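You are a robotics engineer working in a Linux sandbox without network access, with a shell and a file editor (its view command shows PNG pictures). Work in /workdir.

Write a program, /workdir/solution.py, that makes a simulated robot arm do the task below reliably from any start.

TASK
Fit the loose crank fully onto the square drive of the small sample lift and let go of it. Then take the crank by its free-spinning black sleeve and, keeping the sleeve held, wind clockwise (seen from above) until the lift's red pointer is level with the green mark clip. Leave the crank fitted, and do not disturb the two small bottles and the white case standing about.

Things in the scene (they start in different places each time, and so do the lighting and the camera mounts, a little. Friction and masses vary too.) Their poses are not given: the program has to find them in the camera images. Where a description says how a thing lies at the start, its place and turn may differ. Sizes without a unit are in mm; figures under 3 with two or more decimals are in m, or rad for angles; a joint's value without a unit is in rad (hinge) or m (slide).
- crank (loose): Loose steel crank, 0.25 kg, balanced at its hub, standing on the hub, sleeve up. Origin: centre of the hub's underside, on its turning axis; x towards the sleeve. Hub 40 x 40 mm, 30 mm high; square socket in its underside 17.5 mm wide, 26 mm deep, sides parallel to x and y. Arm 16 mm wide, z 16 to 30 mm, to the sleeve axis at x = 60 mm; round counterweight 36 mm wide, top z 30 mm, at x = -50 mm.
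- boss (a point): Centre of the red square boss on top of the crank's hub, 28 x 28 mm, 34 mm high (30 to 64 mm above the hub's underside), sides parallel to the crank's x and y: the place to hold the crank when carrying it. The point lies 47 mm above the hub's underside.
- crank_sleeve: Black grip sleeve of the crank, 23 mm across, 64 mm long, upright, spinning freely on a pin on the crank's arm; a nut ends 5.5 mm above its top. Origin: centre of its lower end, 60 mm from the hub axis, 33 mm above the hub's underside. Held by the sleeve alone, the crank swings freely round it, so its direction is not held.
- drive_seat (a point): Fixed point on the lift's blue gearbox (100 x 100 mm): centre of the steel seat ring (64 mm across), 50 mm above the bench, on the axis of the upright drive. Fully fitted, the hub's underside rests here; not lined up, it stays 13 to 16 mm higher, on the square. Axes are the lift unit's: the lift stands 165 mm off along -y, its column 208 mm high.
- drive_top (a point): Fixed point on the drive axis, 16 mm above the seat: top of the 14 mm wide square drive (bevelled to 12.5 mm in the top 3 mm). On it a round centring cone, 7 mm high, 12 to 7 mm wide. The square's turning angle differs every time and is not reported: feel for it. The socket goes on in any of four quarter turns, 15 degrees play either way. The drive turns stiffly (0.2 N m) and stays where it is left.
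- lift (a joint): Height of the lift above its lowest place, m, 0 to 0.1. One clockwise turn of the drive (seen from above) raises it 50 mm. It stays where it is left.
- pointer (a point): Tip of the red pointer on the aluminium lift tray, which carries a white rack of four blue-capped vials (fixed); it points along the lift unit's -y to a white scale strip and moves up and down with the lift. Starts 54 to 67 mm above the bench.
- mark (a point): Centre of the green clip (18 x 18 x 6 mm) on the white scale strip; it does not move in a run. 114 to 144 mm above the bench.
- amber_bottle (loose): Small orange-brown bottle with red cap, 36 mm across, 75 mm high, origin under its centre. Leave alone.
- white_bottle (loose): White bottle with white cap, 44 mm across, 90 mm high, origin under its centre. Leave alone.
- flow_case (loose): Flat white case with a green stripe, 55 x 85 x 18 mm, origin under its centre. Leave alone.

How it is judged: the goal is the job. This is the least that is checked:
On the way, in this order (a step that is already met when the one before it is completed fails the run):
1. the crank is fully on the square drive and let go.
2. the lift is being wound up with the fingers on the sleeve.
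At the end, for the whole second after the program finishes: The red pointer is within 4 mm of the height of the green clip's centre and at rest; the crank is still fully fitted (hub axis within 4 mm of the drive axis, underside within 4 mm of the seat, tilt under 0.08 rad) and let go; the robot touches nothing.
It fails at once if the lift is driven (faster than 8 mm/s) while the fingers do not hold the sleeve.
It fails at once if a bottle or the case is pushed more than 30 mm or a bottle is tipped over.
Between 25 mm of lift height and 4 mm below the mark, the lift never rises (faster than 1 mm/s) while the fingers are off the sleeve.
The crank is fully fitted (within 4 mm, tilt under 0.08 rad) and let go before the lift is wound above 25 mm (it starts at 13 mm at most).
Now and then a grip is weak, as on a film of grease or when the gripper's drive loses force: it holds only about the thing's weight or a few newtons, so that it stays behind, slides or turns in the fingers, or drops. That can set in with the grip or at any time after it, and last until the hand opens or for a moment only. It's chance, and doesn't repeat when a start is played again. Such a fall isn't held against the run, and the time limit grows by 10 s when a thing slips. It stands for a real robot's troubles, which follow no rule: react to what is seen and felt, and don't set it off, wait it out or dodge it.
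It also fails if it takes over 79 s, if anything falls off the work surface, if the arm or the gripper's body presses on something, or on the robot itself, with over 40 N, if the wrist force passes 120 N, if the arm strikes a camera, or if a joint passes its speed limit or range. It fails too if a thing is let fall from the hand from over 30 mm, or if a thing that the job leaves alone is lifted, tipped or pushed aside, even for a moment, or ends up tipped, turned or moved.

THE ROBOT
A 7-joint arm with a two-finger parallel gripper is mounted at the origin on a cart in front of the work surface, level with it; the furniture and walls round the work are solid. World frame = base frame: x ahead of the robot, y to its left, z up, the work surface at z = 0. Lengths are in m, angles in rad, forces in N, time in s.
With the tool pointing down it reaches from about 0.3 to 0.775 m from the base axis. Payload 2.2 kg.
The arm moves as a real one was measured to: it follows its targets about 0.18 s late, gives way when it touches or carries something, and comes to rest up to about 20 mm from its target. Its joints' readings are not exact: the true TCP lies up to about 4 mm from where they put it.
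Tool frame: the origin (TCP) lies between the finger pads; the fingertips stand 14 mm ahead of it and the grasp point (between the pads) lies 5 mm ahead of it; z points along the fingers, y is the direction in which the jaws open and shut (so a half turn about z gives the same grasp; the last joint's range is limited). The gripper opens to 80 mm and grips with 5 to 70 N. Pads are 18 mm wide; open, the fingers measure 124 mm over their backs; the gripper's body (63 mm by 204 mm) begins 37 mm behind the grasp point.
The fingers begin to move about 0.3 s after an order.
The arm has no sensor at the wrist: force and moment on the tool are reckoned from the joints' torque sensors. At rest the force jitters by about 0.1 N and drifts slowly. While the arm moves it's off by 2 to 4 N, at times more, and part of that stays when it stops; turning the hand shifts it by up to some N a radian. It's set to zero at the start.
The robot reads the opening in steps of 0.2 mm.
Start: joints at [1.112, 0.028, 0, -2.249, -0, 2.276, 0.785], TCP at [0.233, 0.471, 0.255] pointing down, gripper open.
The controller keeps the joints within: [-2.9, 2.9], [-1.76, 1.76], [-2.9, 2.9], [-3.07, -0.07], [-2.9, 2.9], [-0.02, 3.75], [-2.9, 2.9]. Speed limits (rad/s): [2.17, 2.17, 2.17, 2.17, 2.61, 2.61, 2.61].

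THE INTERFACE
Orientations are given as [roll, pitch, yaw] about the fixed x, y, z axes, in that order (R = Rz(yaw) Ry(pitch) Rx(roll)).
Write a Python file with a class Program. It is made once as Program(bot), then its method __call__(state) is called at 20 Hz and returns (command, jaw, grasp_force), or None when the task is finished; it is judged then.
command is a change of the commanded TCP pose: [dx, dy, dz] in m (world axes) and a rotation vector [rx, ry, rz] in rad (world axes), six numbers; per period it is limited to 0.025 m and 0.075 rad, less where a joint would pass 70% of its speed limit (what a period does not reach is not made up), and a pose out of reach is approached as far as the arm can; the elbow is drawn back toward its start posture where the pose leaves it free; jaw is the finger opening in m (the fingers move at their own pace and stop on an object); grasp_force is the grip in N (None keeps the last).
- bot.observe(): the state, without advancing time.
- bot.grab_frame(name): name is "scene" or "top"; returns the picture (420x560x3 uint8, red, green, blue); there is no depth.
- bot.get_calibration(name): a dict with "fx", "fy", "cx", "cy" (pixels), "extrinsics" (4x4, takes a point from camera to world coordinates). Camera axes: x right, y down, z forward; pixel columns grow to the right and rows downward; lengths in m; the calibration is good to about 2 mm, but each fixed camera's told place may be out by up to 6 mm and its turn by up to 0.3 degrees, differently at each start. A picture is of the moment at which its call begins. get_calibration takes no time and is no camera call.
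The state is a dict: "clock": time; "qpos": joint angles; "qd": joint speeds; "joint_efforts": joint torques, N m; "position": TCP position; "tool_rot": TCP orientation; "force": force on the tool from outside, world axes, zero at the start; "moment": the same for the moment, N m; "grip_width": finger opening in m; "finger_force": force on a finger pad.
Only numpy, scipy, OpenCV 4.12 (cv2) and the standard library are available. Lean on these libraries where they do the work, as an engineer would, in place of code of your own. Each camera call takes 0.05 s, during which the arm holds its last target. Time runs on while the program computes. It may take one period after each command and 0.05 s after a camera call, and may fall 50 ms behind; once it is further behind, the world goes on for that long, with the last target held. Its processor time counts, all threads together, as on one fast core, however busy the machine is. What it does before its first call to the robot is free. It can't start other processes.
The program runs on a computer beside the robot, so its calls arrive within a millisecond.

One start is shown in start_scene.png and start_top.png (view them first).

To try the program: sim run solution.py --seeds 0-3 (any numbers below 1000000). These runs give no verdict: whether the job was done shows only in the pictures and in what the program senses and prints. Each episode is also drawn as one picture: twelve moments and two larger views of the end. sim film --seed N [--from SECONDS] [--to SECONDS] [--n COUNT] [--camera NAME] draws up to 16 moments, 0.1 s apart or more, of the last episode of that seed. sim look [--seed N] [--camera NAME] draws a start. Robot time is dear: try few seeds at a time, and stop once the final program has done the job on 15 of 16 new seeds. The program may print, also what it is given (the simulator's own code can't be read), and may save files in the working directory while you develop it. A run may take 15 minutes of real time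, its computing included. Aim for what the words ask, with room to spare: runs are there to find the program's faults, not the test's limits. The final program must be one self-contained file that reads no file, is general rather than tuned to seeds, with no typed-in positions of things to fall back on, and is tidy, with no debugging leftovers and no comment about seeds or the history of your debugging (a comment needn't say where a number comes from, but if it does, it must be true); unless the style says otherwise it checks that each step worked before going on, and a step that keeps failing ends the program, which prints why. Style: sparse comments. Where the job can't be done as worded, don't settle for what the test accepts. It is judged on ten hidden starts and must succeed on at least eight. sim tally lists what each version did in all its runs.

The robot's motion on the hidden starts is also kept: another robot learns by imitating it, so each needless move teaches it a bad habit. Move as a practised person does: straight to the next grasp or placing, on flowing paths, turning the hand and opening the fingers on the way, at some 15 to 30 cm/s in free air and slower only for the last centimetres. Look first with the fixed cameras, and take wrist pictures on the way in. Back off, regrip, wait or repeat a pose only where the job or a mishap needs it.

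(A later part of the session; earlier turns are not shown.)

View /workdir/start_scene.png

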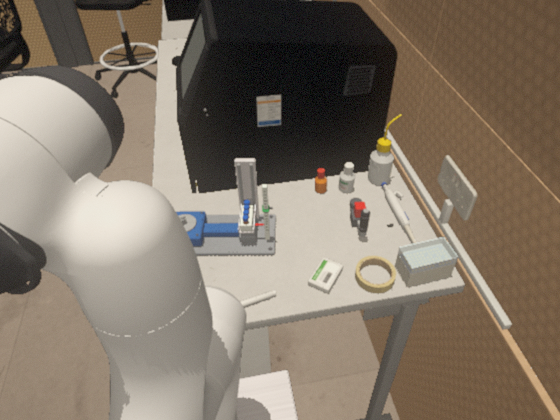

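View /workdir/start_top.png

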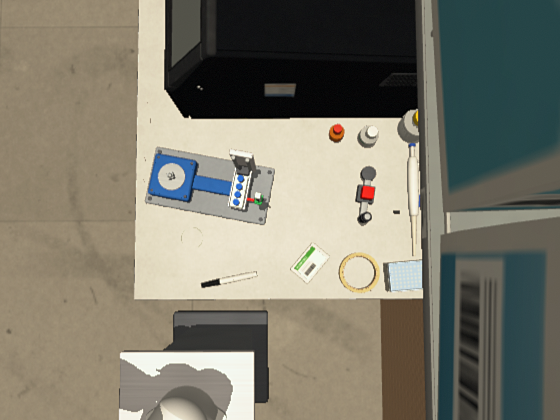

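View /workdir/pics/film_13_1.png

```bash
cd /workdir; cat > a1.py <<'E'
import pickle,numpy as np,cv2
from scipy.spatial.transform import Rotation as Rot
np.set_printoptions(precision=1,suppress=True,linewidth=200)
log,pics,*_=pickle.load(open('data/exp1.pk','rb'))
for st,p,r,j in log[::4]:
    er=(Rot.from_euler('xyz',st['tool_rot'])*Rot.from_rotvec(r).inv()).as_rotvec()
    print('%.2f'%st['clock'],p*1e3,(st['position']-p)*1e3,np.degrees(er),st['force'],(st['moment']*100).round(),'%.1f %.0f'%(st['grip_width']*1e3,st['finger_force']))
for k,n,(x0,x1,y0,y1) in ((1,'top',(120,440,90,310)),(2,'scene',(140,460,90,310))):
    T=[cv2.resize(d[k][y0:y1,x0:x1,::-1],None,fx=1.6,fy=1.6,interpolation=cv2.INTER_CUBIC) for d in pics]
    T+=[0*T[0]]*(-len(T)%4)
    cv2.imwrite(f"pics/e_{n}.png",np.vstack([np.hstack(T[i:i+4]) for i in range(0,len(T),4)]))
E
python3 a1.py
```

View /workdir/pics/e_top.png

View /workdir/pics/e_scene.png

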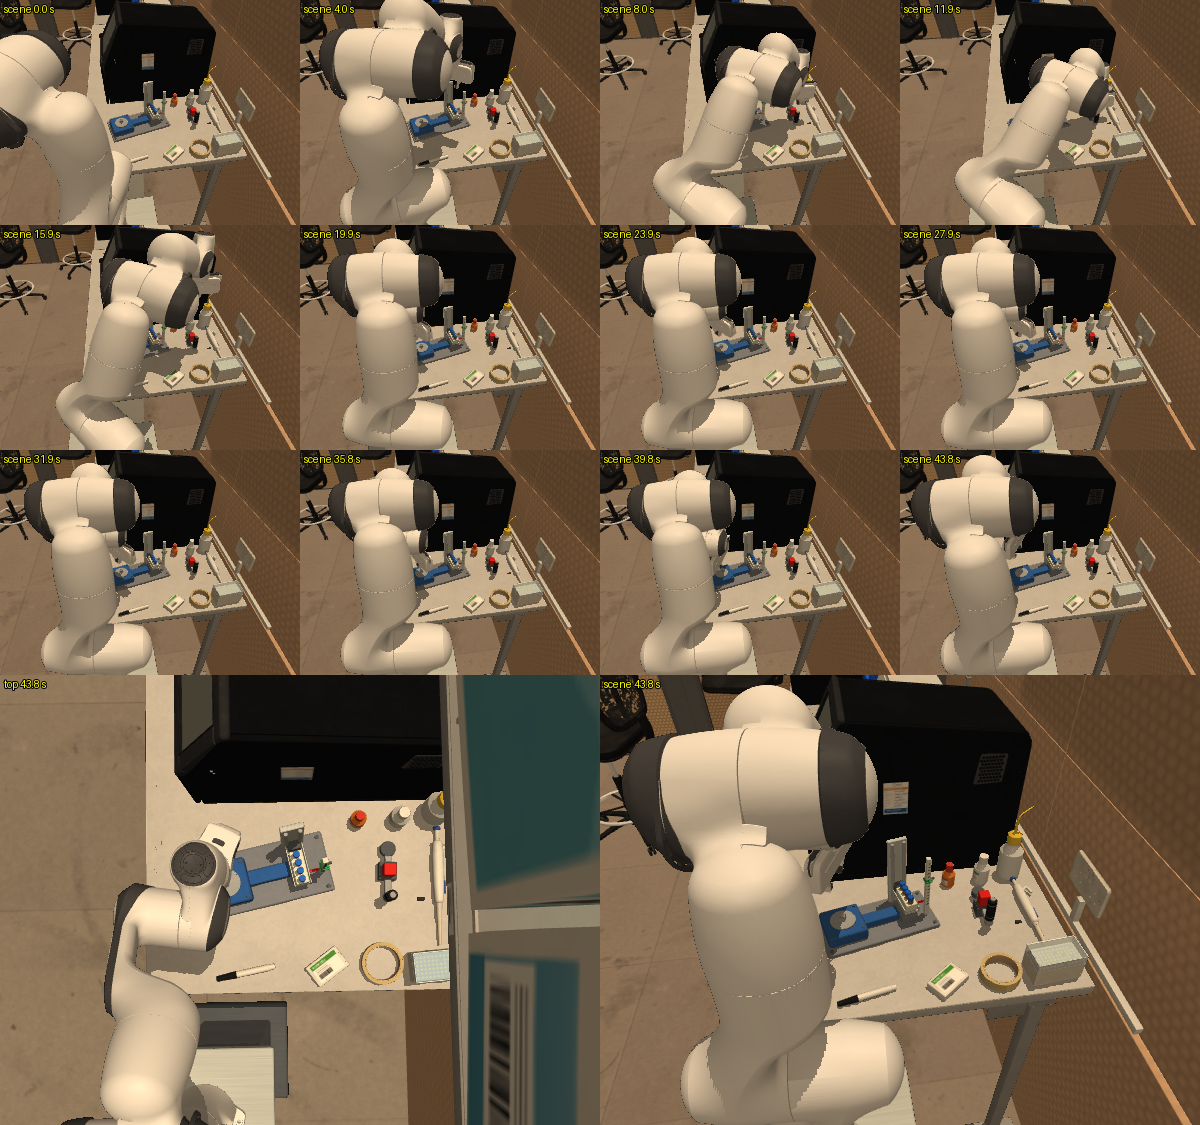

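```text
0.05 [233.  470.9 255.1] [-0.7 -0.7 -3. ] [-0.3  0.1 -0. ] [-0. -0.  0.] [-0. -0. -1.] 80.6 0
0.25 [236.9 463.5 255.8] [-4.7  6.8 -3.7] [-0.3  0.1 -0.9] [-0.1 -0.  -0.1] [-0.  0. -0.] 80.6 0
0.45 [252.5 433.8 258.6] [-18.6  34.4  -7.7] [-0.4  0.2 -4.3] [-1.2  1.9  0.9] [15.  4.  9.] 80.1 0
0.65 [281.8 377.9 264. ] [-32.7  70.7 -16. ] [-1.   0.4 -8. ] [ 0.1  3.6 -0.1] [21.  1.  7.] 79.9 0
0.85 [322.3 300.8 271.3] [-39.1  98.1 -18.9] [ -1.    0.6 -11.3] [0.2 3.5 0.4] [21. -2.  7.] 79.9 0
1.05 [368.  213.5 279.6] [-38.7 108.6 -17.9] [ -0.6   0.1 -13.2] [1.2 2.4 0.5] [12. -6. -2.] 79.9 0
1.25 [412.  129.6 287.6] [-36.3 100.1 -16. ] [ -0.4  -0.1 -13.2] [2.2 4.2 0.6] [ 8. -9. -6.] 79.9 0
1.45 [447.5  62.  294.1] [-33.8  78.6 -14.9] [  0.3  -0.2 -11.4] [ 2.3  4.  -0.1] [ -5.  -7. -14.] 79.9 0
1.65 [470.   19.1 298.2] [-30.3  50.7 -12.8] [ 1.3 -0.4 -8.1] [2.4 4.8 0.1] [ -5.  -3. -22.] 79.9 0
1.85 [479.1   1.8 299.8] [-19.9  20.9  -6.2] [ 1.1 -1.1 -4.3] [ 0.6  4.9 -0.5] [-12.  -2. -12.] 79.9 0
2.05 [480.   0. 300.] [-9.1  2.2 -5. ] [ 0.3 -1.1 -1.7] [2.3 6.  1.2] [ 10.  -2. -28.] 79.9 0
2.25 [480.   0. 300.] [-5.4 -0.2 -6.5] [-0.1 -0.9 -1. ] [1.5 5.7 0.1] [  8.   0. -23.] 79.9 0
2.45 [480.   0. 300.] [-5.1  1.3 -6.8] [-0.2 -0.8 -0.8] [ 1.4  5.7 -0.2] [  8.  -0. -23.] 79.9 0
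2.65 [480.   0. 300.] [-5.1  1.  -6.3] [-0.3 -0.9 -0.8] [ 1.4  5.9 -0.5] [  4.  -2. -24.] 79.9 0
2.95 [480.2  -1.6 299.9] [-5.4  2.3 -6.1] [-0.3 -0.8 -1. ] [ 1.1  6.2 -0.8] [  3.  -1. -22.] 79.9 0
3.15 [482.5 -17.2 299.2] [-7.7 16.9 -5.5] [-0.4 -0.8 -2.8] [ 1.4  7.4 -0.7] [ 10.  -1. -27.] 79.9 0
3.35 [488.1 -56.  297.4] [-12.1  43.2  -4.2] [-0.4 -0.7 -6.1] [ 0.8  8.4 -0.4] [ 18.   0. -27.] 64.2 0
3.55 [ 497.  -117.1  294.5] [-17.1  70.4  -2.1] [-0.4 -0.7 -9.5] [ 4.2 10.5 -1.3] [ 18. -11. -63.] 55.2 0
3.75 [ 507.9 -192.9  290.9] [-21.6  88.6  -0.2] [ -0.1  -0.6 -12. ] [ 2.7 10.1 -1.9] [  9. -10. -58.] 54.9 0
3.95 [ 519.3 -271.7  287.2] [-24.6  93.7   1.3] [  0.2  -1.  -13.1] [2.1 9.3 1.2] [ 26.   4. -62.] 54.9 0
4.15 [ 529.4 -341.4  284. ] [-25.5  86.    1.8] [  0.2  -1.2 -12.4] [ 1.3 10.3 -0. ] [ 21.   0. -69.] 54.9 0
4.35 [ 536.7 -391.9  281.6] [-23.8  64.6   1.6] [-0.5 -0.9 -9.8] [-1.9 10.9 -1. ] [ 13.   0. -74.] 54.9 0
4.55 [ 540.6 -418.7  280.3] [-15.5  46.3  -5. ] [-0.5 -0.3 -7.4] [ 0.3  9.9 -0.7] [ 15.  -9. -82.] 54.9 0
4.75 [ 541.6 -425.5  280. ] [ -8.9  31.3 -12.4] [-0.5  0.4 -5.5] [ 0.3 11.3 -0. ] [ 24.   0. -86.] 54.9 0
4.95 [ 541.6 -425.5  280. ] [ -7.7  18.4 -10.1] [-0.2 -0.  -4.8] [0.3 9.6 0.5] [ 16.   3. -79.] 54.9 0
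5.15 [ 541.6 -425.5  280. ] [-5.2 19.1 -7.1] [-0.1 -0.2 -4.5] [0.1 9.6 1.4] [ 24.  10. -73.] 54.9 0
5.35 [ 541.6 -425.5  280. ] [-3.9 20.8 -6.9] [-0.1 -0.3 -4.3] [-0.   9.7  1.6] [ 26.  14. -74.] 54.9 0
5.55 [ 541.6 -425.5  279.9] [-3.9 20.8 -6.8] [-0.1 -0.3 -4.3] [-0.1  9.7  1.7] [ 26.  14. -73.] 54.9 0
5.75 [ 541.6 -425.5  269.7] [-3.9 20.8  3.3] [-0.1 -0.3 -4.3] [-0.1  9.6  2. ] [ 25.  16. -73.] 54.9 0
5.95 [ 541.6 -425.5  236. ] [-4.3 21.  31.8] [ 0.2  0.1 -4.3] [-0.5 10.5  3.6] [ 29.  22. -79.] 54.9 0
6.15 [ 541.6 -425.5  187.6] [-2.7 19.8 54.8] [ 0.4  0.5 -4.2] [-0.8 10.3  2.6] [ 23.  12. -77.] 54.9 0
6.35 [ 541.6 -425.5  144.4] [-1.7 19.2 48.6] [ 0.5  0.5 -4. ] [-1.8  9.6  0.7] [ 18.   9. -68.] 54.9 0
6.55 [ 541.6 -425.5  122.6] [-2.1 19.8 21. ] [ 0.6  0.7 -3.8] [ 2.  10.8  0.4] [ 23.   2. -89.] 54.9 0
6.75 [ 541.6 -425.5  120. ] [-2.4 20.4 -4.2] [ 0.7  0.8 -3.7] [0.9 9.9 0.8] [ 22.  11. -79.] 54.9 0
6.95 [ 541.6 -425.5  120. ] [-2.4 20.5 -8.3] [ 0.7  0.7 -3.7] [ 1.5 10.8  1.8] [ 25.   8. -88.] 54.9 0
7.15 [ 541.6 -425.5  120. ] [-2.3 20.4 -8.3] [ 0.7  0.7 -3.7] [ 1.5 10.6  1.7] [ 23.   7. -87.] 54.9 0
7.35 [ 541.6 -425.5  120. ] [-2.3 20.4 -8.3] [ 0.7  0.7 -3.7] [ 1.4 10.5  1.7] [ 24.   7. -87.] 54.9 0
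7.65 [ 542.4 -432.9  123. ] [ -3.1  27.6 -11.2] [ 1.  1. -5.] [ 1.6 10.7  1.6] [ 28.   5. -87.] 54.9 0
7.85 [ 544.  -441.5  126.6] [ -6.2  32.  -13.2] [ 0.4  1.5 -5.2] [ 1.8 11.9  0.8] [ 28.   1. -96.] 54.9 0
8.05 [ 546.1 -446.5  127.9] [-9.4 27.6 -8.1] [-0.2  1.  -4.7] [ 1.3 10.2  0.9] [ 23.   2. -84.] 54.9 0
8.25 [ 548.2 -447.4  126.6] [-10.2  21.9  -2.7] [-0.7  0.1 -4.5] [ 0.5 11.5  1.4] [ 28.   8. -94.] 54.9 0
8.45 [ 549.1 -447.   125.1] [-8.3 20.7 -2.9] [-0.7 -0.3 -4.2] [-0.3 10.3  1.5] [ 27.  14. -81.] 54.9 0
8.65 [ 548.7 -446.9  124.8] [-5.7 21.5 -5. ] [-0.4 -0.2 -3.9] [-0.9  9.9  2.4] [ 28.  21. -74.] 54.9 0
8.85 [ 547.9 -446.9  125.2] [-4.6 21.3 -6.1] [-0.3 -0.1 -3.9] [-0.9 10.   2.7] [ 26.  24. -76.] 54.9 0
9.05 [ 547.3 -446.9  125.4] [-4.2 21.1 -6. ] [-0.3 -0.1 -3.8] [-0.8 10.1  2.3] [ 26.  21. -77.] 54.9 0
9.25 [ 547.3 -446.9  118.6] [-4.4 21.   0.7] [-0.3 -0.1 -3.8] [-0.7 10.   2.5] [ 26.  20. -77.] 54.9 0
9.45 [ 547.3 -446.9   98.6] [-5.1 21.6 17.6] [-0.1  0.2 -3.7] [0.1 9.2 3.2] [ 23.  19. -75.] 54.9 0
9.65 [ 547.3 -446.9   75. ] [-7.5 24.  25.8] [ 0.4  0.8 -3.5] [ 0.5 10.   4. ] [ 28.  26. -82.] 54.9 0
9.85 [ 547.3 -446.9   61.2] [-7.8 24.3 15.8] [ 0.6  0.8 -3.2] [-1.2  9.6  3.4] [ 29.  12. -81.] 54.9 0
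10.05 [ 547.3 -446.9   59.5] [-8.4 23.7  1.5] [ 0.8  0.8 -3.2] [-0.4  9.2  1.3] [ 18.  12. -72.] 54.9 0
10.25 [ 547.3 -446.9   59.5] [-8.2 23.6 -6. ] [ 1.   0.8 -3.2] [0.3 8.9 1.2] [ 17.   9. -72.] 54.9 0
10.45 [ 547.3 -446.9   59.5] [-7.2 22.5 -4.8] [ 0.8  0.6 -3.3] [0.3 9.4 1.2] [ 15.   6. -76.] 54.9 0
10.65 [ 547.8 -447.2   59.1] [-7.4 22.5 -4.1] [ 1.2  0.8 -3. ] [0.3 9.7 0.9] [ 17.   4. -79.] 54.9 0
10.85 [ 548.3 -447.5   58.5] [-7.4 22.2 -3.2] [ 1.6  0.8 -2.6] [ 0.7 10.1  0.9] [ 19.   4. -81.] 54.9 0
11.05 [ 548.3 -447.1   57.7] [-6.6 20.  -1.9] [ 1.6  0.6 -2.2] [ 1.  10.8  0.4] [ 21.  -2. -89.] 54.9 0
11.25 [ 548.1 -446.    57. ] [-5.9 17.9 -1.9] [ 1.5  0.3 -1.8] [ 0.7 10.3  0.3] [ 20.  -0. -84.] 54.9 0
11.45 [ 547.6 -444.8   56.8] [-4.8 17.  -2.7] [ 1.4  0.2 -1.3] [1.  9.7 0.8] [ 21.   3. -79.] 54.9 0
11.65 [ 546.9 -443.8   56.9] [-3.7 16.3 -3.2] [ 1.4  0.2 -0.7] [1.1 9.4 0.8] [ 20.   5. -77.] 54.9 0
11.85 [ 546.1 -442.9   57.1] [-2.8 15.5 -3.5] [ 1.3  0.2 -0.7] [0.8 8.9 0.8] [ 19.   2. -73.] 54.9 0
12.05 [ 545.5 -442.3   57.3] [-2.3 15.3 -4.2] [ 1.3  0.2 -0.9] [1.2 8.4 0.8] [ 19.   3. -69.] 54.9 0
12.35 [ 545.5 -442.3   57.3] [-2.7 15.8 -4.9] [ 1.3  0.2 -1.1] [1.4 8.2 1.1] [ 19.   5. -69.] 54.9 0
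12.55 [ 545.5 -442.3   57.3] [-2.7 15.8 -4.9] [ 1.3  0.2 -1.1] [1.4 8.3 1.2] [ 19.   4. -69.] 48.8 0
12.75 [ 545.5 -442.3   57.3] [-3.3 14.7 -5. ] [ 1.2  0.2 -1.2] [0.9 8.4 1. ] [  7.  10. -77.] 29.3 0
12.95 [ 545.5 -442.3   57.3] [-3.4 14.8 -5. ] [ 1.2  0.3 -1.2] [0.5 9.  1.7] [ 12.  17. -76.] 28.1 39
13.15 [ 545.5 -442.3   57.3] [-3.3 14.7 -5. ] [ 1.2  0.2 -1.2] [0.6 8.5 1.7] [  7.  15. -73.] 27.9 15
13.35 [ 545.5 -442.3   57.4] [-3.3 14.7 -5.1] [ 1.2  0.2 -1.2] [0.7 8.6 1.6] [  6.  15. -75.] 27.9 15
13.65 [ 545.4 -441.7   65.5] [ -3.1  14.1 -13.3] [ 1.1  0.2 -1.2] [0.8 8.6 1.6] [  6.  15. -74.] 27.9 15
13.85 [ 544.9 -439.6   95.2] [ -2.3  11.8 -41.9] [ 0.9  0.1 -1. ] [ 0.7  9.9 -1.6] [ 30.   6. -74.] 27.9 15
14.05 [ 544.  -436.   144.9] [  2.3   6.8 -73.9] [-0.  -0.3 -0.6] [ 0.5  9.7 -3. ] [ 26.  -4. -73.] 27.9 15
14.25 [ 543.1 -431.8  202.4] [  6.5   3.2 -82. ] [-0.9 -0.1 -0.4] [ 0.8  9.6 -0.9] [ 20.  -7. -79.] 2.7 0
14.45 [ 542.2 -428.3  252. ] [  6.4   3.9 -66.7] [-1.2  0.  -0.8] [-0.9 10.2 -2.3] [ 17. -21. -79.] 0.5 0
14.65 [ 541.7 -426.1  281.7] [  1.6   8.7 -42.3] [-1.2  0.2 -1.2] [ 0.4 10.9 -0.3] [ 23. -12. -87.] 0.5 0
14.85 [ 541.6 -425.5  289.9] [ -2.1  13.5 -18. ] [-1.3  0.4 -1.4] [ 0.5 11.  -0.3] [ 23. -12. -88.] 0.5 0
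15.05 [ 541.6 -425.5  290. ] [-2.8 14.8 -8.6] [-1.2  0.5 -1.5] [-0.3 10.2 -0.9] [ 19. -12. -78.] 0.5 0
15.25 [ 541.6 -425.5  290. ] [-3.2 14.6 -8.6] [-1.2  0.5 -1.5] [-0.1  9.9 -1.2] [ 19.  -9. -78.] 0.5 0
15.45 [ 541.6 -425.5  290. ] [-3.3 14.4 -8.7] [-1.2  0.5 -1.5] [-0.1  9.9 -1. ] [ 19. -10. -78.] 0.5 0
15.75 [ 541.2 -419.6  290. ] [-2.9  8.6 -8.6] [-1.2  0.5 -0.8] [-0.3  9.9 -1.1] [ 18.  -9. -77.] 0.5 0
15.95 [ 539.7 -396.3  290. ] [  0.1 -12.6  -8.5] [-0.9  0.4  1.9] [-1.7  8.8 -0.4] [ 14.  -1. -66.] 0.5 0
16.15 [ 536.7 -352.3  290. ] [  5.  -41.3 -10.5] [-0.   0.5  5. ] [-0.5  5.7 -0.3] [ -1.  -2. -49.] 0.5 0
16.35 [ 532.7 -291.7  290. ] [ 10.6 -61.8 -10.4] [0.7 0.8 7.5] [ 0.4  5.8 -0.3] [ -2.  -5. -52.] 0.5 0
16.55 [ 528.2 -223.   290. ] [ 16.1 -68.4  -8.6] [0.9 0.9 9.1] [1.3 7.6 0.8] [ 11.  -1. -61.] 0.5 0
16.75 [ 523.8 -157.1  290. ] [ 16.8 -62.1  -7.3] [0.8 1.1 9.2] [1.3 7.2 0.4] [ 11.  -5. -50.] 0.5 0
16.95 [ 520.3 -103.9  290. ] [ 13.2 -45.7  -6.6] [0.7 1.2 7.7] [ 1.1  7.1 -0.4] [  9.  -9. -43.] 0.5 0
17.15 [518.  -70.2 290. ] [  8.  -23.3  -6.5] [0.4 1.3 5.1] [2.  8.3 0.9] [ 26.  -3. -50.] 0.5 0
17.35 [517.1 -56.6 290. ] [ 3.5 -1.2 -6.7] [0.1 1.3 2.2] [ 3.6  6.1 -1.4] [  5. -16. -49.] 0.5 0
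17.55 [517.  -55.2 290. ] [ 1.2 12.8 -7.1] [-0.   1.2  0.2] [ 2.9  5.9 -0.2] [ 12. -10. -44.] 0.5 0
17.75 [517.  -55.2 290. ] [ 0.6 14.1 -7.6] [-0.   1.2 -0.4] [ 3.1  6.6 -0.2] [  8. -11. -48.] 0.5 0
17.95 [517.  -55.2 290. ] [ 0.4 12.4 -7.6] [-0.   1.2 -0.5] [2.9 7.7 0.3] [ 13.  -8. -52.] 0.5 0
18.25 [517.  -55.2 288.7] [ 0.5 12.8 -6.2] [ 0.   1.2 -0.5] [2.9 7.2 0.4] [ 14.  -7. -49.] 0.5 0
18.45 [517.  -55.2 276.9] [ 0.3 12.8  5. ] [ 0.   1.2 -0.6] [2.4 7.  0.9] [ 16.  -5. -45.] 0.5 0
18.65 [517.  -55.2 250.5] [-1.6 13.  25.1] [ 0.   0.9 -0.7] [3.4 6.7 2.1] [ 22.  -5. -50.] 0.5 0
18.85 [517.  -55.2 214.5] [-4.3 14.2 41. ] [ 0.2  0.5 -0.8] [3.6 5.4 2.1] [ 17.  -3. -46.] 0.5 0
19.05 [517.  -55.2 178.5] [-5.1 15.4 41.9] [ 0.8  0.4 -1.1] [3.1 4.6 0.7] [  7.  -6. -40.] 0.5 0
19.25 [517.  -55.2 152.1] [-5.4 15.2 29.9] [ 1.   0.5 -1.2] [3.1 5.6 1.6] [ 20.  -2. -44.] 0.5 0
19.45 [517.  -55.2 140.3] [-5.4 15.3 11.8] [ 1.1  0.7 -1.2] [3.5 4.8 0.3] [  9.  -6. -44.] 0.5 0
19.65 [517.  -55.2 139. ] [-5.3 15.5 -2.2] [ 1.1  0.8 -1.2] [2.6 5.4 0.7] [ 14.  -3. -38.] 0.5 0
19.85 [517.  -55.2 139. ] [-5.2 15.5 -4.5] [ 1.   0.9 -1.2] [1.9 4.9 0.6] [  9.  -2. -32.] 0.5 0
20.05 [517.  -55.2 139. ] [-5.2 15.5 -4.7] [ 0.9  0.8 -1.2] [1.8 4.8 0.7] [  8.  -3. -31.] 0.5 0
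20.25 [517.  -55.2 139. ] [-5.2 15.2 -4.8] [ 0.8  0.9 -1.1] [1.8 4.9 0.6] [  8.  -3. -31.] 0.5 0
20.45 [518.9 -60.6 140.8] [-7.1 20.4 -6.7] [ 0.9  1.2 -1.5] [1.9 5.2 0.2] [  8.  -5. -33.] 0.5 0
20.65 [521.2 -67.1 143.1] [-8.6 23.7 -8.8] [ 1.   1.3 -2.4] [2.3 4.9 0.5] [ 10.  -5. -33.] 0.5 0
20.85 [523.1 -71.  145.2] [ -9.8  21.9 -10.4] [ 1.   1.1 -3.8] [1.5 4.8 0.2] [  5.  -4. -29.] 0.5 0
21.05 [524.5 -72.6 146.9] [ -9.5  19.5 -10.7] [ 1.   0.9 -4.2] [ 1.6  5.  -0.2] [  4.  -4. -30.] 0.5 0
21.25 [524.8 -73.  147.7] [ -7.9  18.  -10. ] [ 0.9  0.6 -3.9] [ 2.1  4.8 -0.9] [ -1.  -7. -33.] 0.5 0
21.45 [524.5 -73.  148.1] [-6.6 17.7 -9.7] [ 0.9  0.4 -3.5] [ 1.7  5.2 -0.4] [  4.  -4. -31.] 0.5 0
21.65 [524.  -72.9 148.3] [-5.9 17.7 -9.8] [ 0.8  0.2 -3.2] [ 1.8  5.3 -0.3] [  6.  -3. -33.] 0.5 0
21.85 [523.5 -72.9 148.6] [ -5.5  17.5 -10.1] [ 0.6  0.1 -3.1] [ 1.9  5.5 -0.1] [  8.  -4. -34.] 0.5 0
22.05 [523.  -72.7 148.8] [ -5.   17.1 -10.4] [ 0.5 -0.1 -3. ] [ 1.9  5.3 -0.2] [  8.  -4. -34.] 0.5 0
22.25 [522.6 -72.5 149.1] [ -4.6  16.7 -10.7] [ 0.3 -0.2 -2.9] [ 2.   5.4 -0.1] [  8.  -3. -34.] 0.5 0
22.55 [522.8 -72.4 149.2] [ -4.8  16.5 -10.8] [ 0.2 -0.2 -2.9] [1.9 5.4 0.1] [ 10.  -3. -34.] 0.5 0
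22.75 [525.3 -72.4 149.2] [ -7.3  16.4 -10.8] [ 0.2 -0.2 -2.9] [2.  5.6 0. ] [ 10.  -3. -36.] 0.5 0
22.95 [529.6 -72.4 149.2] [-10.3  16.4  -9.8] [ 0.1 -0.4 -2.8] [2.1 6.  0.4] [ 15.  -2. -37.] 0.5 0
23.15 [533.2 -72.4 149.2] [-11.3  16.4  -7.5] [ 0.  -0.5 -2.8] [1.3 6.2 0.3] [ 14.  -1. -33.] 0.5 0
23.35 [534.5 -72.4 149.2] [-9.9 16.4 -5. ] [-0.  -0.6 -2.7] [1.7 6.1 0.4] [ 14.  -1. -35.] 0.5 0
23.55 [534.5 -72.4 149.2] [-8.7 16.3 -4. ] [-0.1 -0.6 -2.7] [1.9 6.5 0.4] [ 14.  -3. -38.] 0.5 0
23.75 [534.5 -72.4 149.2] [-8.6 16.2 -4.2] [-0.1 -0.6 -2.7] [2.  6.5 0.4] [ 16.  -1. -39.] 0.5 0
23.95 [534.2 -72.4 149.2] [-8.3 16.2 -4.4] [-0.1 -0.6 -2.7] [2.3 6.5 0.4] [ 16.  -2. -39.] 0.5 0
24.15 [531.6 -72.4 149.2] [-5.8 16.1 -4.4] [-0.2 -0.5 -2.7] [2.2 6.5 0.4] [ 17.  -2. -40.] 0.5 0
24.35 [527.4 -72.4 149.2] [-1.6 15.8 -4.4] [-0.2 -0.5 -2.7] [2.1 6.6 0.7] [ 18.  -1. -40.] 0.5 0
24.55 [523.7 -72.4 149.2] [ 1.8 15.3 -4.5] [-0.2 -0.5 -2.7] [2.5 6.9 0.4] [ 17.  -3. -44.] 0.5 0
24.75 [522.5 -72.4 149.2] [ 1.8 14.9 -5.4] [-0.2 -0.3 -2.7] [3.1 7.2 1. ] [ 23.  -2. -50.] 0.5 0
24.95 [522.5 -72.4 149.2] [ 0.5 14.8 -6.4] [-0.2 -0.2 -2.7] [3.7 6.8 1.3] [ 24.  -2. -53.] 0.5 0
25.15 [522.5 -72.4 149.2] [ 0.3 14.9 -6.6] [-0.3 -0.1 -2.7] [3.8 6.8 1.4] [ 26.  -4. -53.] 0.5 0
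25.35 [522.5 -72.1 149.2] [ 0.3 14.5 -6.6] [-0.3 -0.1 -2.7] [3.8 6.8 1.4] [ 24.  -4. -55.] 0.5 0
25.55 [522.5 -69.6 149.2] [ 0.3 12.2 -6.6] [-0.3 -0.1 -2.7] [3.8 6.6 1.2] [ 23.  -4. -53.] 0.5 0
25.75 [522.5 -65.3 149.2] [ 0.4  9.7 -6.6] [-0.3 -0.1 -2.5] [4.2 6.1 1.1] [ 20.  -6. -54.] 0.5 0
25.95 [522.5 -61.6 149.2] [ 0.5  9.8 -6.9] [-0.3 -0.1 -2.1] [3.9 6.4 0.7] [ 19.  -6. -53.] 0.5 0
26.15 [522.5 -60.4 149.2] [ 0.6 12.2 -7.1] [-0.3 -0.1 -1.7] [3.  5.2 0.1] [ 12.  -5. -41.] 0.5 0
26.35 [522.5 -60.4 149.2] [ 0.6 13.7 -7.2] [-0.3 -0.  -1.5] [ 3.6  5.4 -0.1] [ 10.  -8. -47.] 0.5 0
26.55 [522.5 -60.4 149.2] [ 0.6 13.7 -7.2] [-0.3 -0.  -1.5] [ 3.6  5.2 -0.3] [  8. -10. -46.] 0.5 0
26.75 [522.5 -60.7 149.2] [ 0.6 13.9 -7.2] [-0.3 -0.  -1.5] [ 3.5  5.4 -0.2] [  9.  -9. -48.] 0.5 0
26.95 [522.5 -63.2 149.2] [ 0.6 16.2 -7.2] [-0.3 -0.  -1.5] [ 3.5  5.6 -0.4] [  7.  -9. -47.] 0.5 0
27.15 [522.5 -67.5 149.2] [ 0.4 18.7 -7.2] [-0.4 -0.  -1.7] [ 3.7  6.  -0.6] [  9. -10. -50.] 0.5 0
27.35 [522.5 -71.2 149.2] [ 0.1 19.  -7.2] [-0.4 -0.  -2. ] [ 3.4  7.2 -0.7] [ 10. -11. -53.] 0.5 0
27.55 [522.5 -72.4 149.2] [-0.3 17.1 -7.2] [-0.5 -0.  -2.3] [ 3.   7.3 -1.2] [  6. -12. -51.] 0.5 0
27.75 [522.5 -72.4 149.2] [-0.4 15.9 -7.2] [-0.6 -0.  -2.5] [ 3.   7.6 -0.8] [ 12. -10. -51.] 0.5 0
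27.95 [522.5 -72.4 149.2] [-0.4 15.8 -7.2] [-0.6 -0.  -2.5] [ 3.   7.7 -0.7] [ 12. -11. -51.] 0.5 0
28.15 [522.5 -72.4 149.5] [-0.4 15.8 -7.5] [-0.6 -0.  -2.5] [ 3.1  7.7 -0.7] [ 13.  -9. -51.] 0.5 0
28.35 [522.5 -72.4 152. ] [ -0.4  15.8 -10. ] [-0.6 -0.  -2.5] [ 3.2  7.6 -0.7] [ 12. -10. -51.] 0.5 0
28.55 [522.5 -72.4 156.3] [ -0.4  15.8 -14.3] [-0.6 -0.  -2.5] [ 3.1  7.5 -0.8] [ 13.  -9. -51.] 0.5 0
28.75 [522.5 -72.4 160. ] [ -0.   15.7 -16.2] [-0.6 -0.1 -2.5] [ 2.9  6.9 -2. ] [  2. -13. -47.] 0.5 0
28.95 [522.5 -72.4 161.2] [ -0.   15.6 -13.3] [-0.6 -0.2 -2.5] [ 3.4  7.1 -3. ] [ -7. -20. -52.] 0.5 0
29.15 [522.5 -72.4 161.2] [  0.   15.6 -10.8] [-0.6 -0.2 -2.5] [ 4.1  7.9 -2.8] [ -3. -20. -59.] 0.5 0
29.35 [522.5 -72.4 161.2] [  0.   15.6 -10.6] [-0.6 -0.2 -2.5] [ 3.9  7.7 -2.9] [ -3. -21. -58.] 0.5 0
29.55 [522.5 -72.4 160.9] [  0.   15.5 -10.3] [-0.6 -0.2 -2.5] [ 3.9  7.8 -2.7] [ -3. -20. -59.] 0.5 0
29.75 [522.5 -72.4 158.4] [-0.  15.5 -7.8] [-0.6 -0.2 -2.5] [ 4.   7.8 -2.8] [ -3. -19. -58.] 0.5 0
29.95 [522.5 -72.4 154.1] [-0.  15.5 -3.5] [-0.6 -0.2 -2.5] [ 4.   7.8 -2.9] [ -2. -20. -59.] 0.5 0
30.15 [522.5 -72.4 150.4] [-0.6 15.5 -0.4] [-0.6 -0.2 -2.5] [ 3.9  7.8 -2.1] [  2. -17. -58.] 0.5 0
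30.35 [522.5 -72.4 149.2] [-2.2 15.7 -0.9] [-0.6  0.1 -2.5] [ 4.2  8.3 -1.4] [  9. -14. -62.] 0.5 0
30.55 [522.5 -72.4 149.2] [-2.9 15.7 -2.5] [-0.6  0.3 -2.5] [ 4.7  9.1 -0.9] [ 15. -15. -70.] 0.5 0
30.75 [522.5 -72.4 149.2] [-3.  15.7 -2.8] [-0.6  0.3 -2.5] [ 4.7  9.2 -0.9] [ 15. -16. -69.] 0.5 0
30.95 [521.6 -71.9 146.6] [-2.2 15.1 -0.2] [-0.9  0.4 -2.3] [ 4.7  9.2 -0.8] [ 14. -15. -70.] 0.5 0
31.15 [520.6 -71.3 143.3] [-2.  15.1  1.8] [-1.   0.7 -2.3] [ 4.3  9.  -0.7] [ 12. -14. -65.] 0.5 0
31.35 [520.4 -71.  141.3] [-3.2 15.6  0.8] [-0.8  1.1 -2.4] [ 3.8  7.4 -0.3] [ 11. -12. -57.] 0.5 0
31.55 [520.5 -71.  140.6] [-3.7 16.  -1.2] [-0.6  1.1 -2.4] [3.1 6.8 0.3] [ 14.  -6. -49.] 0.5 0
31.75 [520.6 -71.1 140.8] [-3.8 16.2 -2.4] [-0.5  1.1 -2.5] [2.6 7.1 0.2] [ 15.  -4. -46.] 0.5 0
31.95 [520.6 -71.2 141.1] [-3.5 16.3 -2.7] [-0.5  1.  -2.5] [2.2 7.4 0.2] [ 14.  -4. -45.] 0.5 0
32.15 [520.6 -71.4 141.3] [-3.3 16.4 -2.8] [-0.5  1.  -2.5] [2.1 7.4 0.1] [ 14.  -4. -43.] 0.5 0
32.35 [520.5 -71.4 141.5] [-3.2 16.5 -3. ] [-0.5  1.  -2.5] [2.1 7.3 0.1] [ 14.  -5. -42.] 0.5 0
32.65 [520.5 -71.4 140.5] [-3.2 16.5 -1.9] [-0.5  1.  -2.5] [2.1 7.3 0.1] [ 14.  -4. -42.] 0.5 0
32.85 [520.5 -71.4 136.6] [-3.3 16.5  1.7] [-0.5  0.9 -2.5] [2.1 7.3 0.2] [ 14.  -3. -43.] 0.5 0
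33.05 [520.5 -71.4 130.2] [-3.7 16.5  5.8] [-0.5  0.9 -2.5] [1.8 7.  1.1] [ 20.   1. -39.] 0.5 0
33.25 [520.5 -71.4 122.8] [-4.  16.6  7.3] [-0.5  0.8 -2.5] [1.4 7.2 1.5] [ 24.   3. -36.] 0.5 0
33.45 [520.5 -71.4 116.4] [-4.1 16.6  5.9] [-0.5  0.9 -2.5] [1.4 6.5 0.8] [ 17.   0. -33.] 0.5 0
33.65 [520.5 -71.4 112.6] [-4.4 16.7  2.6] [-0.5  0.9 -2.5] [0.9 6.1 0.8] [ 17.   2. -29.] 0.5 0
33.85 [520.5 -71.4 111.5] [-4.6 16.7 -1. ] [-0.5  0.9 -2.5] [1.2 6.7 0.5] [ 16.   1. -33.] 0.5 0
34.05 [520.5 -71.4 111.5] [-4.7 16.7 -2.5] [-0.5  0.9 -2.5] [1.6 6.2 0.5] [ 15.  -1. -35.] 0.5 0
34.25 [520.5 -71.4 111.5] [-4.7 16.7 -2.5] [-0.5  0.9 -2.5] [1.6 6.3 0.7] [ 15.  -1. -35.] 0.5 0
34.45 [520.5 -71.4 111.5] [-4.7 16.7 -2.5] [-0.5  0.9 -2.5] [1.6 6.2 0.6] [ 14.  -0. -35.] 0.5 0
34.75 [520.5 -71.4 111.5] [-4.7 16.7 -2.5] [-0.5  0.9 -2.1] [1.6 6.2 0.7] [ 15.  -0. -35.] 0.5 0
34.95 [520.5 -71.4 111.5] [-4.7 16.8 -2.5] [-0.4  0.9 -0.7] [1.7 6.1 0.7] [ 14.  -0. -35.] 0.5 0
35.15 [520.5 -71.4 111.5] [-4.7 16.5 -2.5] [-0.2  0.9  2. ] [1.5 6.6 1. ] [ 19.   0. -34.] 0.5 0
35.35 [520.5 -71.4 111.5] [-4.8 14.5 -2.4] [-0.   0.9  4.7] [1.3 6.4 0.4] [ 13.   0. -30.] 0.5 0
35.55 [520.5 -71.4 111.5] [-4.7 13.2 -2.3] [0.1 0.8 6.7] [0.9 6.5 0. ] [ 10.  -0. -25.] 0.5 0
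35.75 [520.5 -71.4 111.5] [-4.4 13.6 -2.2] [0.1 0.8 8.2] [1.1 5.6 0.6] [ 13.   0. -19.] 0.5 0
35.95 [520.5 -71.4 111.5] [-4.1 14.  -2. ] [0.1 0.8 9.2] [1.5 5.2 1.5] [ 21.  -0. -16.] 0.5 0
36.15 [520.5 -71.4 111.5] [-3.9 14.  -1.8] [0.1 0.7 9.6] [0.7 3.9 0.4] [ 9. -0. -5.] 0.5 0
36.35 [520.5 -71.4 111.5] [-3.8 14.  -1.7] [0.1 0.7 9.2] [0.9 3.8 0.7] [13. -1. -1.] 0.5 0
36.55 [520.5 -71.4 111.5] [-3.7 14.1 -1.7] [0.1 0.7 8.1] [ 1.4  2.4 -1.2] [-6.  3. -4.] 0.5 0
36.75 [520.5 -71.4 111.5] [-3.7 14.  -1.7] [0.  0.6 6.6] [ 1.2  1.5 -0.2] [ 1.  0. -4.] 0.5 0
36.95 [520.5 -71.4 111.5] [-3.7 13.9 -1.6] [0.  0.6 4.6] [0.8 0.2 0.5] [ 3. -0. -5.] 0.5 0
37.15 [520.5 -71.4 111.5] [-3.7 13.8 -1.6] [0.  0.5 2.6] [0.6 0.4 0. ] [ 1.  2. -2.] 0.5 0
37.35 [520.5 -71.4 111.5] [-3.7 13.8 -1.6] [0.  0.5 0.8] [ 0.8  0.4 -0.3] [-2.  3. -3.] 0.5 0
37.55 [520.5 -71.4 111.5] [-3.7 13.8 -1.6] [ 0.1  0.5 -0.3] [ 0.8  0.5 -0.5] [-3.  5. -2.] 0.5 0
37.75 [520.5 -71.4 111.5] [-3.7 13.8 -1.6] [ 0.1  0.5 -0.6] [ 0.8  0.5 -0.6] [-3.  4. -1.] 0.5 0
37.95 [520.5 -71.4 111.5] [-3.7 13.8 -1.6] [ 0.1  0.5 -0.8] [ 0.7  0.8 -0.6] [-3.  6.  1.] 0.5 0
38.25 [520.5 -71.4 111.2] [-3.6 14.8 -1.4] [ 0.1  0.5 -0.8] [ 1.2  0.3 -0.6] [-4.  5. -6.] 0.5 0
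38.45 [520.5 -71.4 108.7] [-3.6 14.9  0.9] [ 0.2  0.5 -0.9] [ 1.4 -0.2 -0.7] [-7.  4. -8.] 0.5 0
38.65 [520.5 -71.4 104.4] [-3.6 14.9  3.7] [ 0.3  0.4 -1. ] [2.  0.4 0.3] [  1.  -2. -10.] 0.5 0
38.85 [520.5 -71.4 100.8] [-3.8 15.   3.3] [ 0.3  0.4 -1. ] [1.8 0.5 1.1] [ 7. -7. -8.] 0.5 0
39.05 [520.5 -71.4  99.5] [-4.1 15.1 -0. ] [ 0.4  0.5 -1. ] [2.  0.6 1.3] [ 10. -10.  -9.] 0.5 0
39.25 [520.5 -71.4  99.5] [-4.3 15.3 -2.1] [ 0.4  0.5 -1.1] [1.8 1.2 1.7] [ 13. -10.  -4.] 0.5 0
39.45 [520.5 -71.4  99.5] [-4.3 15.5 -2.3] [ 0.5  0.5 -1.2] [1.5 1.1 1.7] [12. -9. -3.] 0.5 0
39.65 [520.5 -71.4  99.5] [-4.3 15.6 -2.3] [ 0.6  0.5 -1.2] [1.7 1.1 1.7] [ 13. -10.  -4.] 0.5 0
39.95 [520.5 -71.4  99.5] [-4.3 15.6 -2.4] [ 0.6  0.5 -1.2] [1.5 1.1 1.6] [12. -9. -4.] 0.5 0
40.15 [520.5 -71.4  99.5] [-4.3 15.6 -2.4] [ 0.6  0.5 -1.2] [1.5 1.1 1.7] [12. -8. -4.] 6.6 0
40.35 [520.5 -71.4  99.5] [-4.3 15.6 -2.5] [ 0.6  0.5 -1.2] [1.3 1.1 1.6] [10. -8. -1.] 26.1 0
40.55 [520.5 -71.4  99.5] [-4.3 15.6 -2.5] [ 0.6  0.5 -1.2] [1.4 1.2 1.6] [12. -9. -1.] 46.1 0
40.75 [520.5 -71.4  99.6] [-4.3 15.6 -2.6] [ 0.6  0.5 -1.2] [1.4 1.2 1.6] [11. -9. -2.] 49.9 0
41.05 [520.5 -71.4 109.9] [ -4.3  15.6 -12.9] [ 0.6  0.5 -1.2] [1.5 1.3 1.7] [12. -9. -2.] 49.9 0
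41.25 [520.5 -71.4 140.2] [ -3.6  15.5 -41.7] [ 0.5  0.3 -1.2] [0.8 1.7 0.1] [9. 2. 3.] 49.9 0
41.45 [520.5 -71.4 176. ] [ -0.8  15.7 -57.9] [ 0.5 -0.2 -1.1] [-1.2  1.5 -0.6] [ 4.  7. 17.] 49.9 0
41.65 [520.5 -71.4 196.9] [  0.2  16.2 -40.1] [ 0.7 -0.4 -1.1] [-0.2  0.9  0. ] [-3.  8.  7.] 49.9 0
41.85 [520.5 -71.4 199.5] [ -1.1  16.3 -12.8] [ 0.8 -0.7 -1.1] [ 0.1 -0.4  0. ] [-9. 12. -3.] 49.9 0
42.05 [520.5 -71.4 199.5] [-1.6 16.2 -6.5] [ 0.9 -0.8 -1.1] [ 0.6  1.1 -1. ] [-4. 11.  2.] 49.9 0
42.25 [520.5 -71.4 199.5] [-1.8 16.3 -6.6] [ 0.9 -0.8 -1.1] [ 0.6  0.7 -0.5] [-3.  9. -1.] 49.9 0
```

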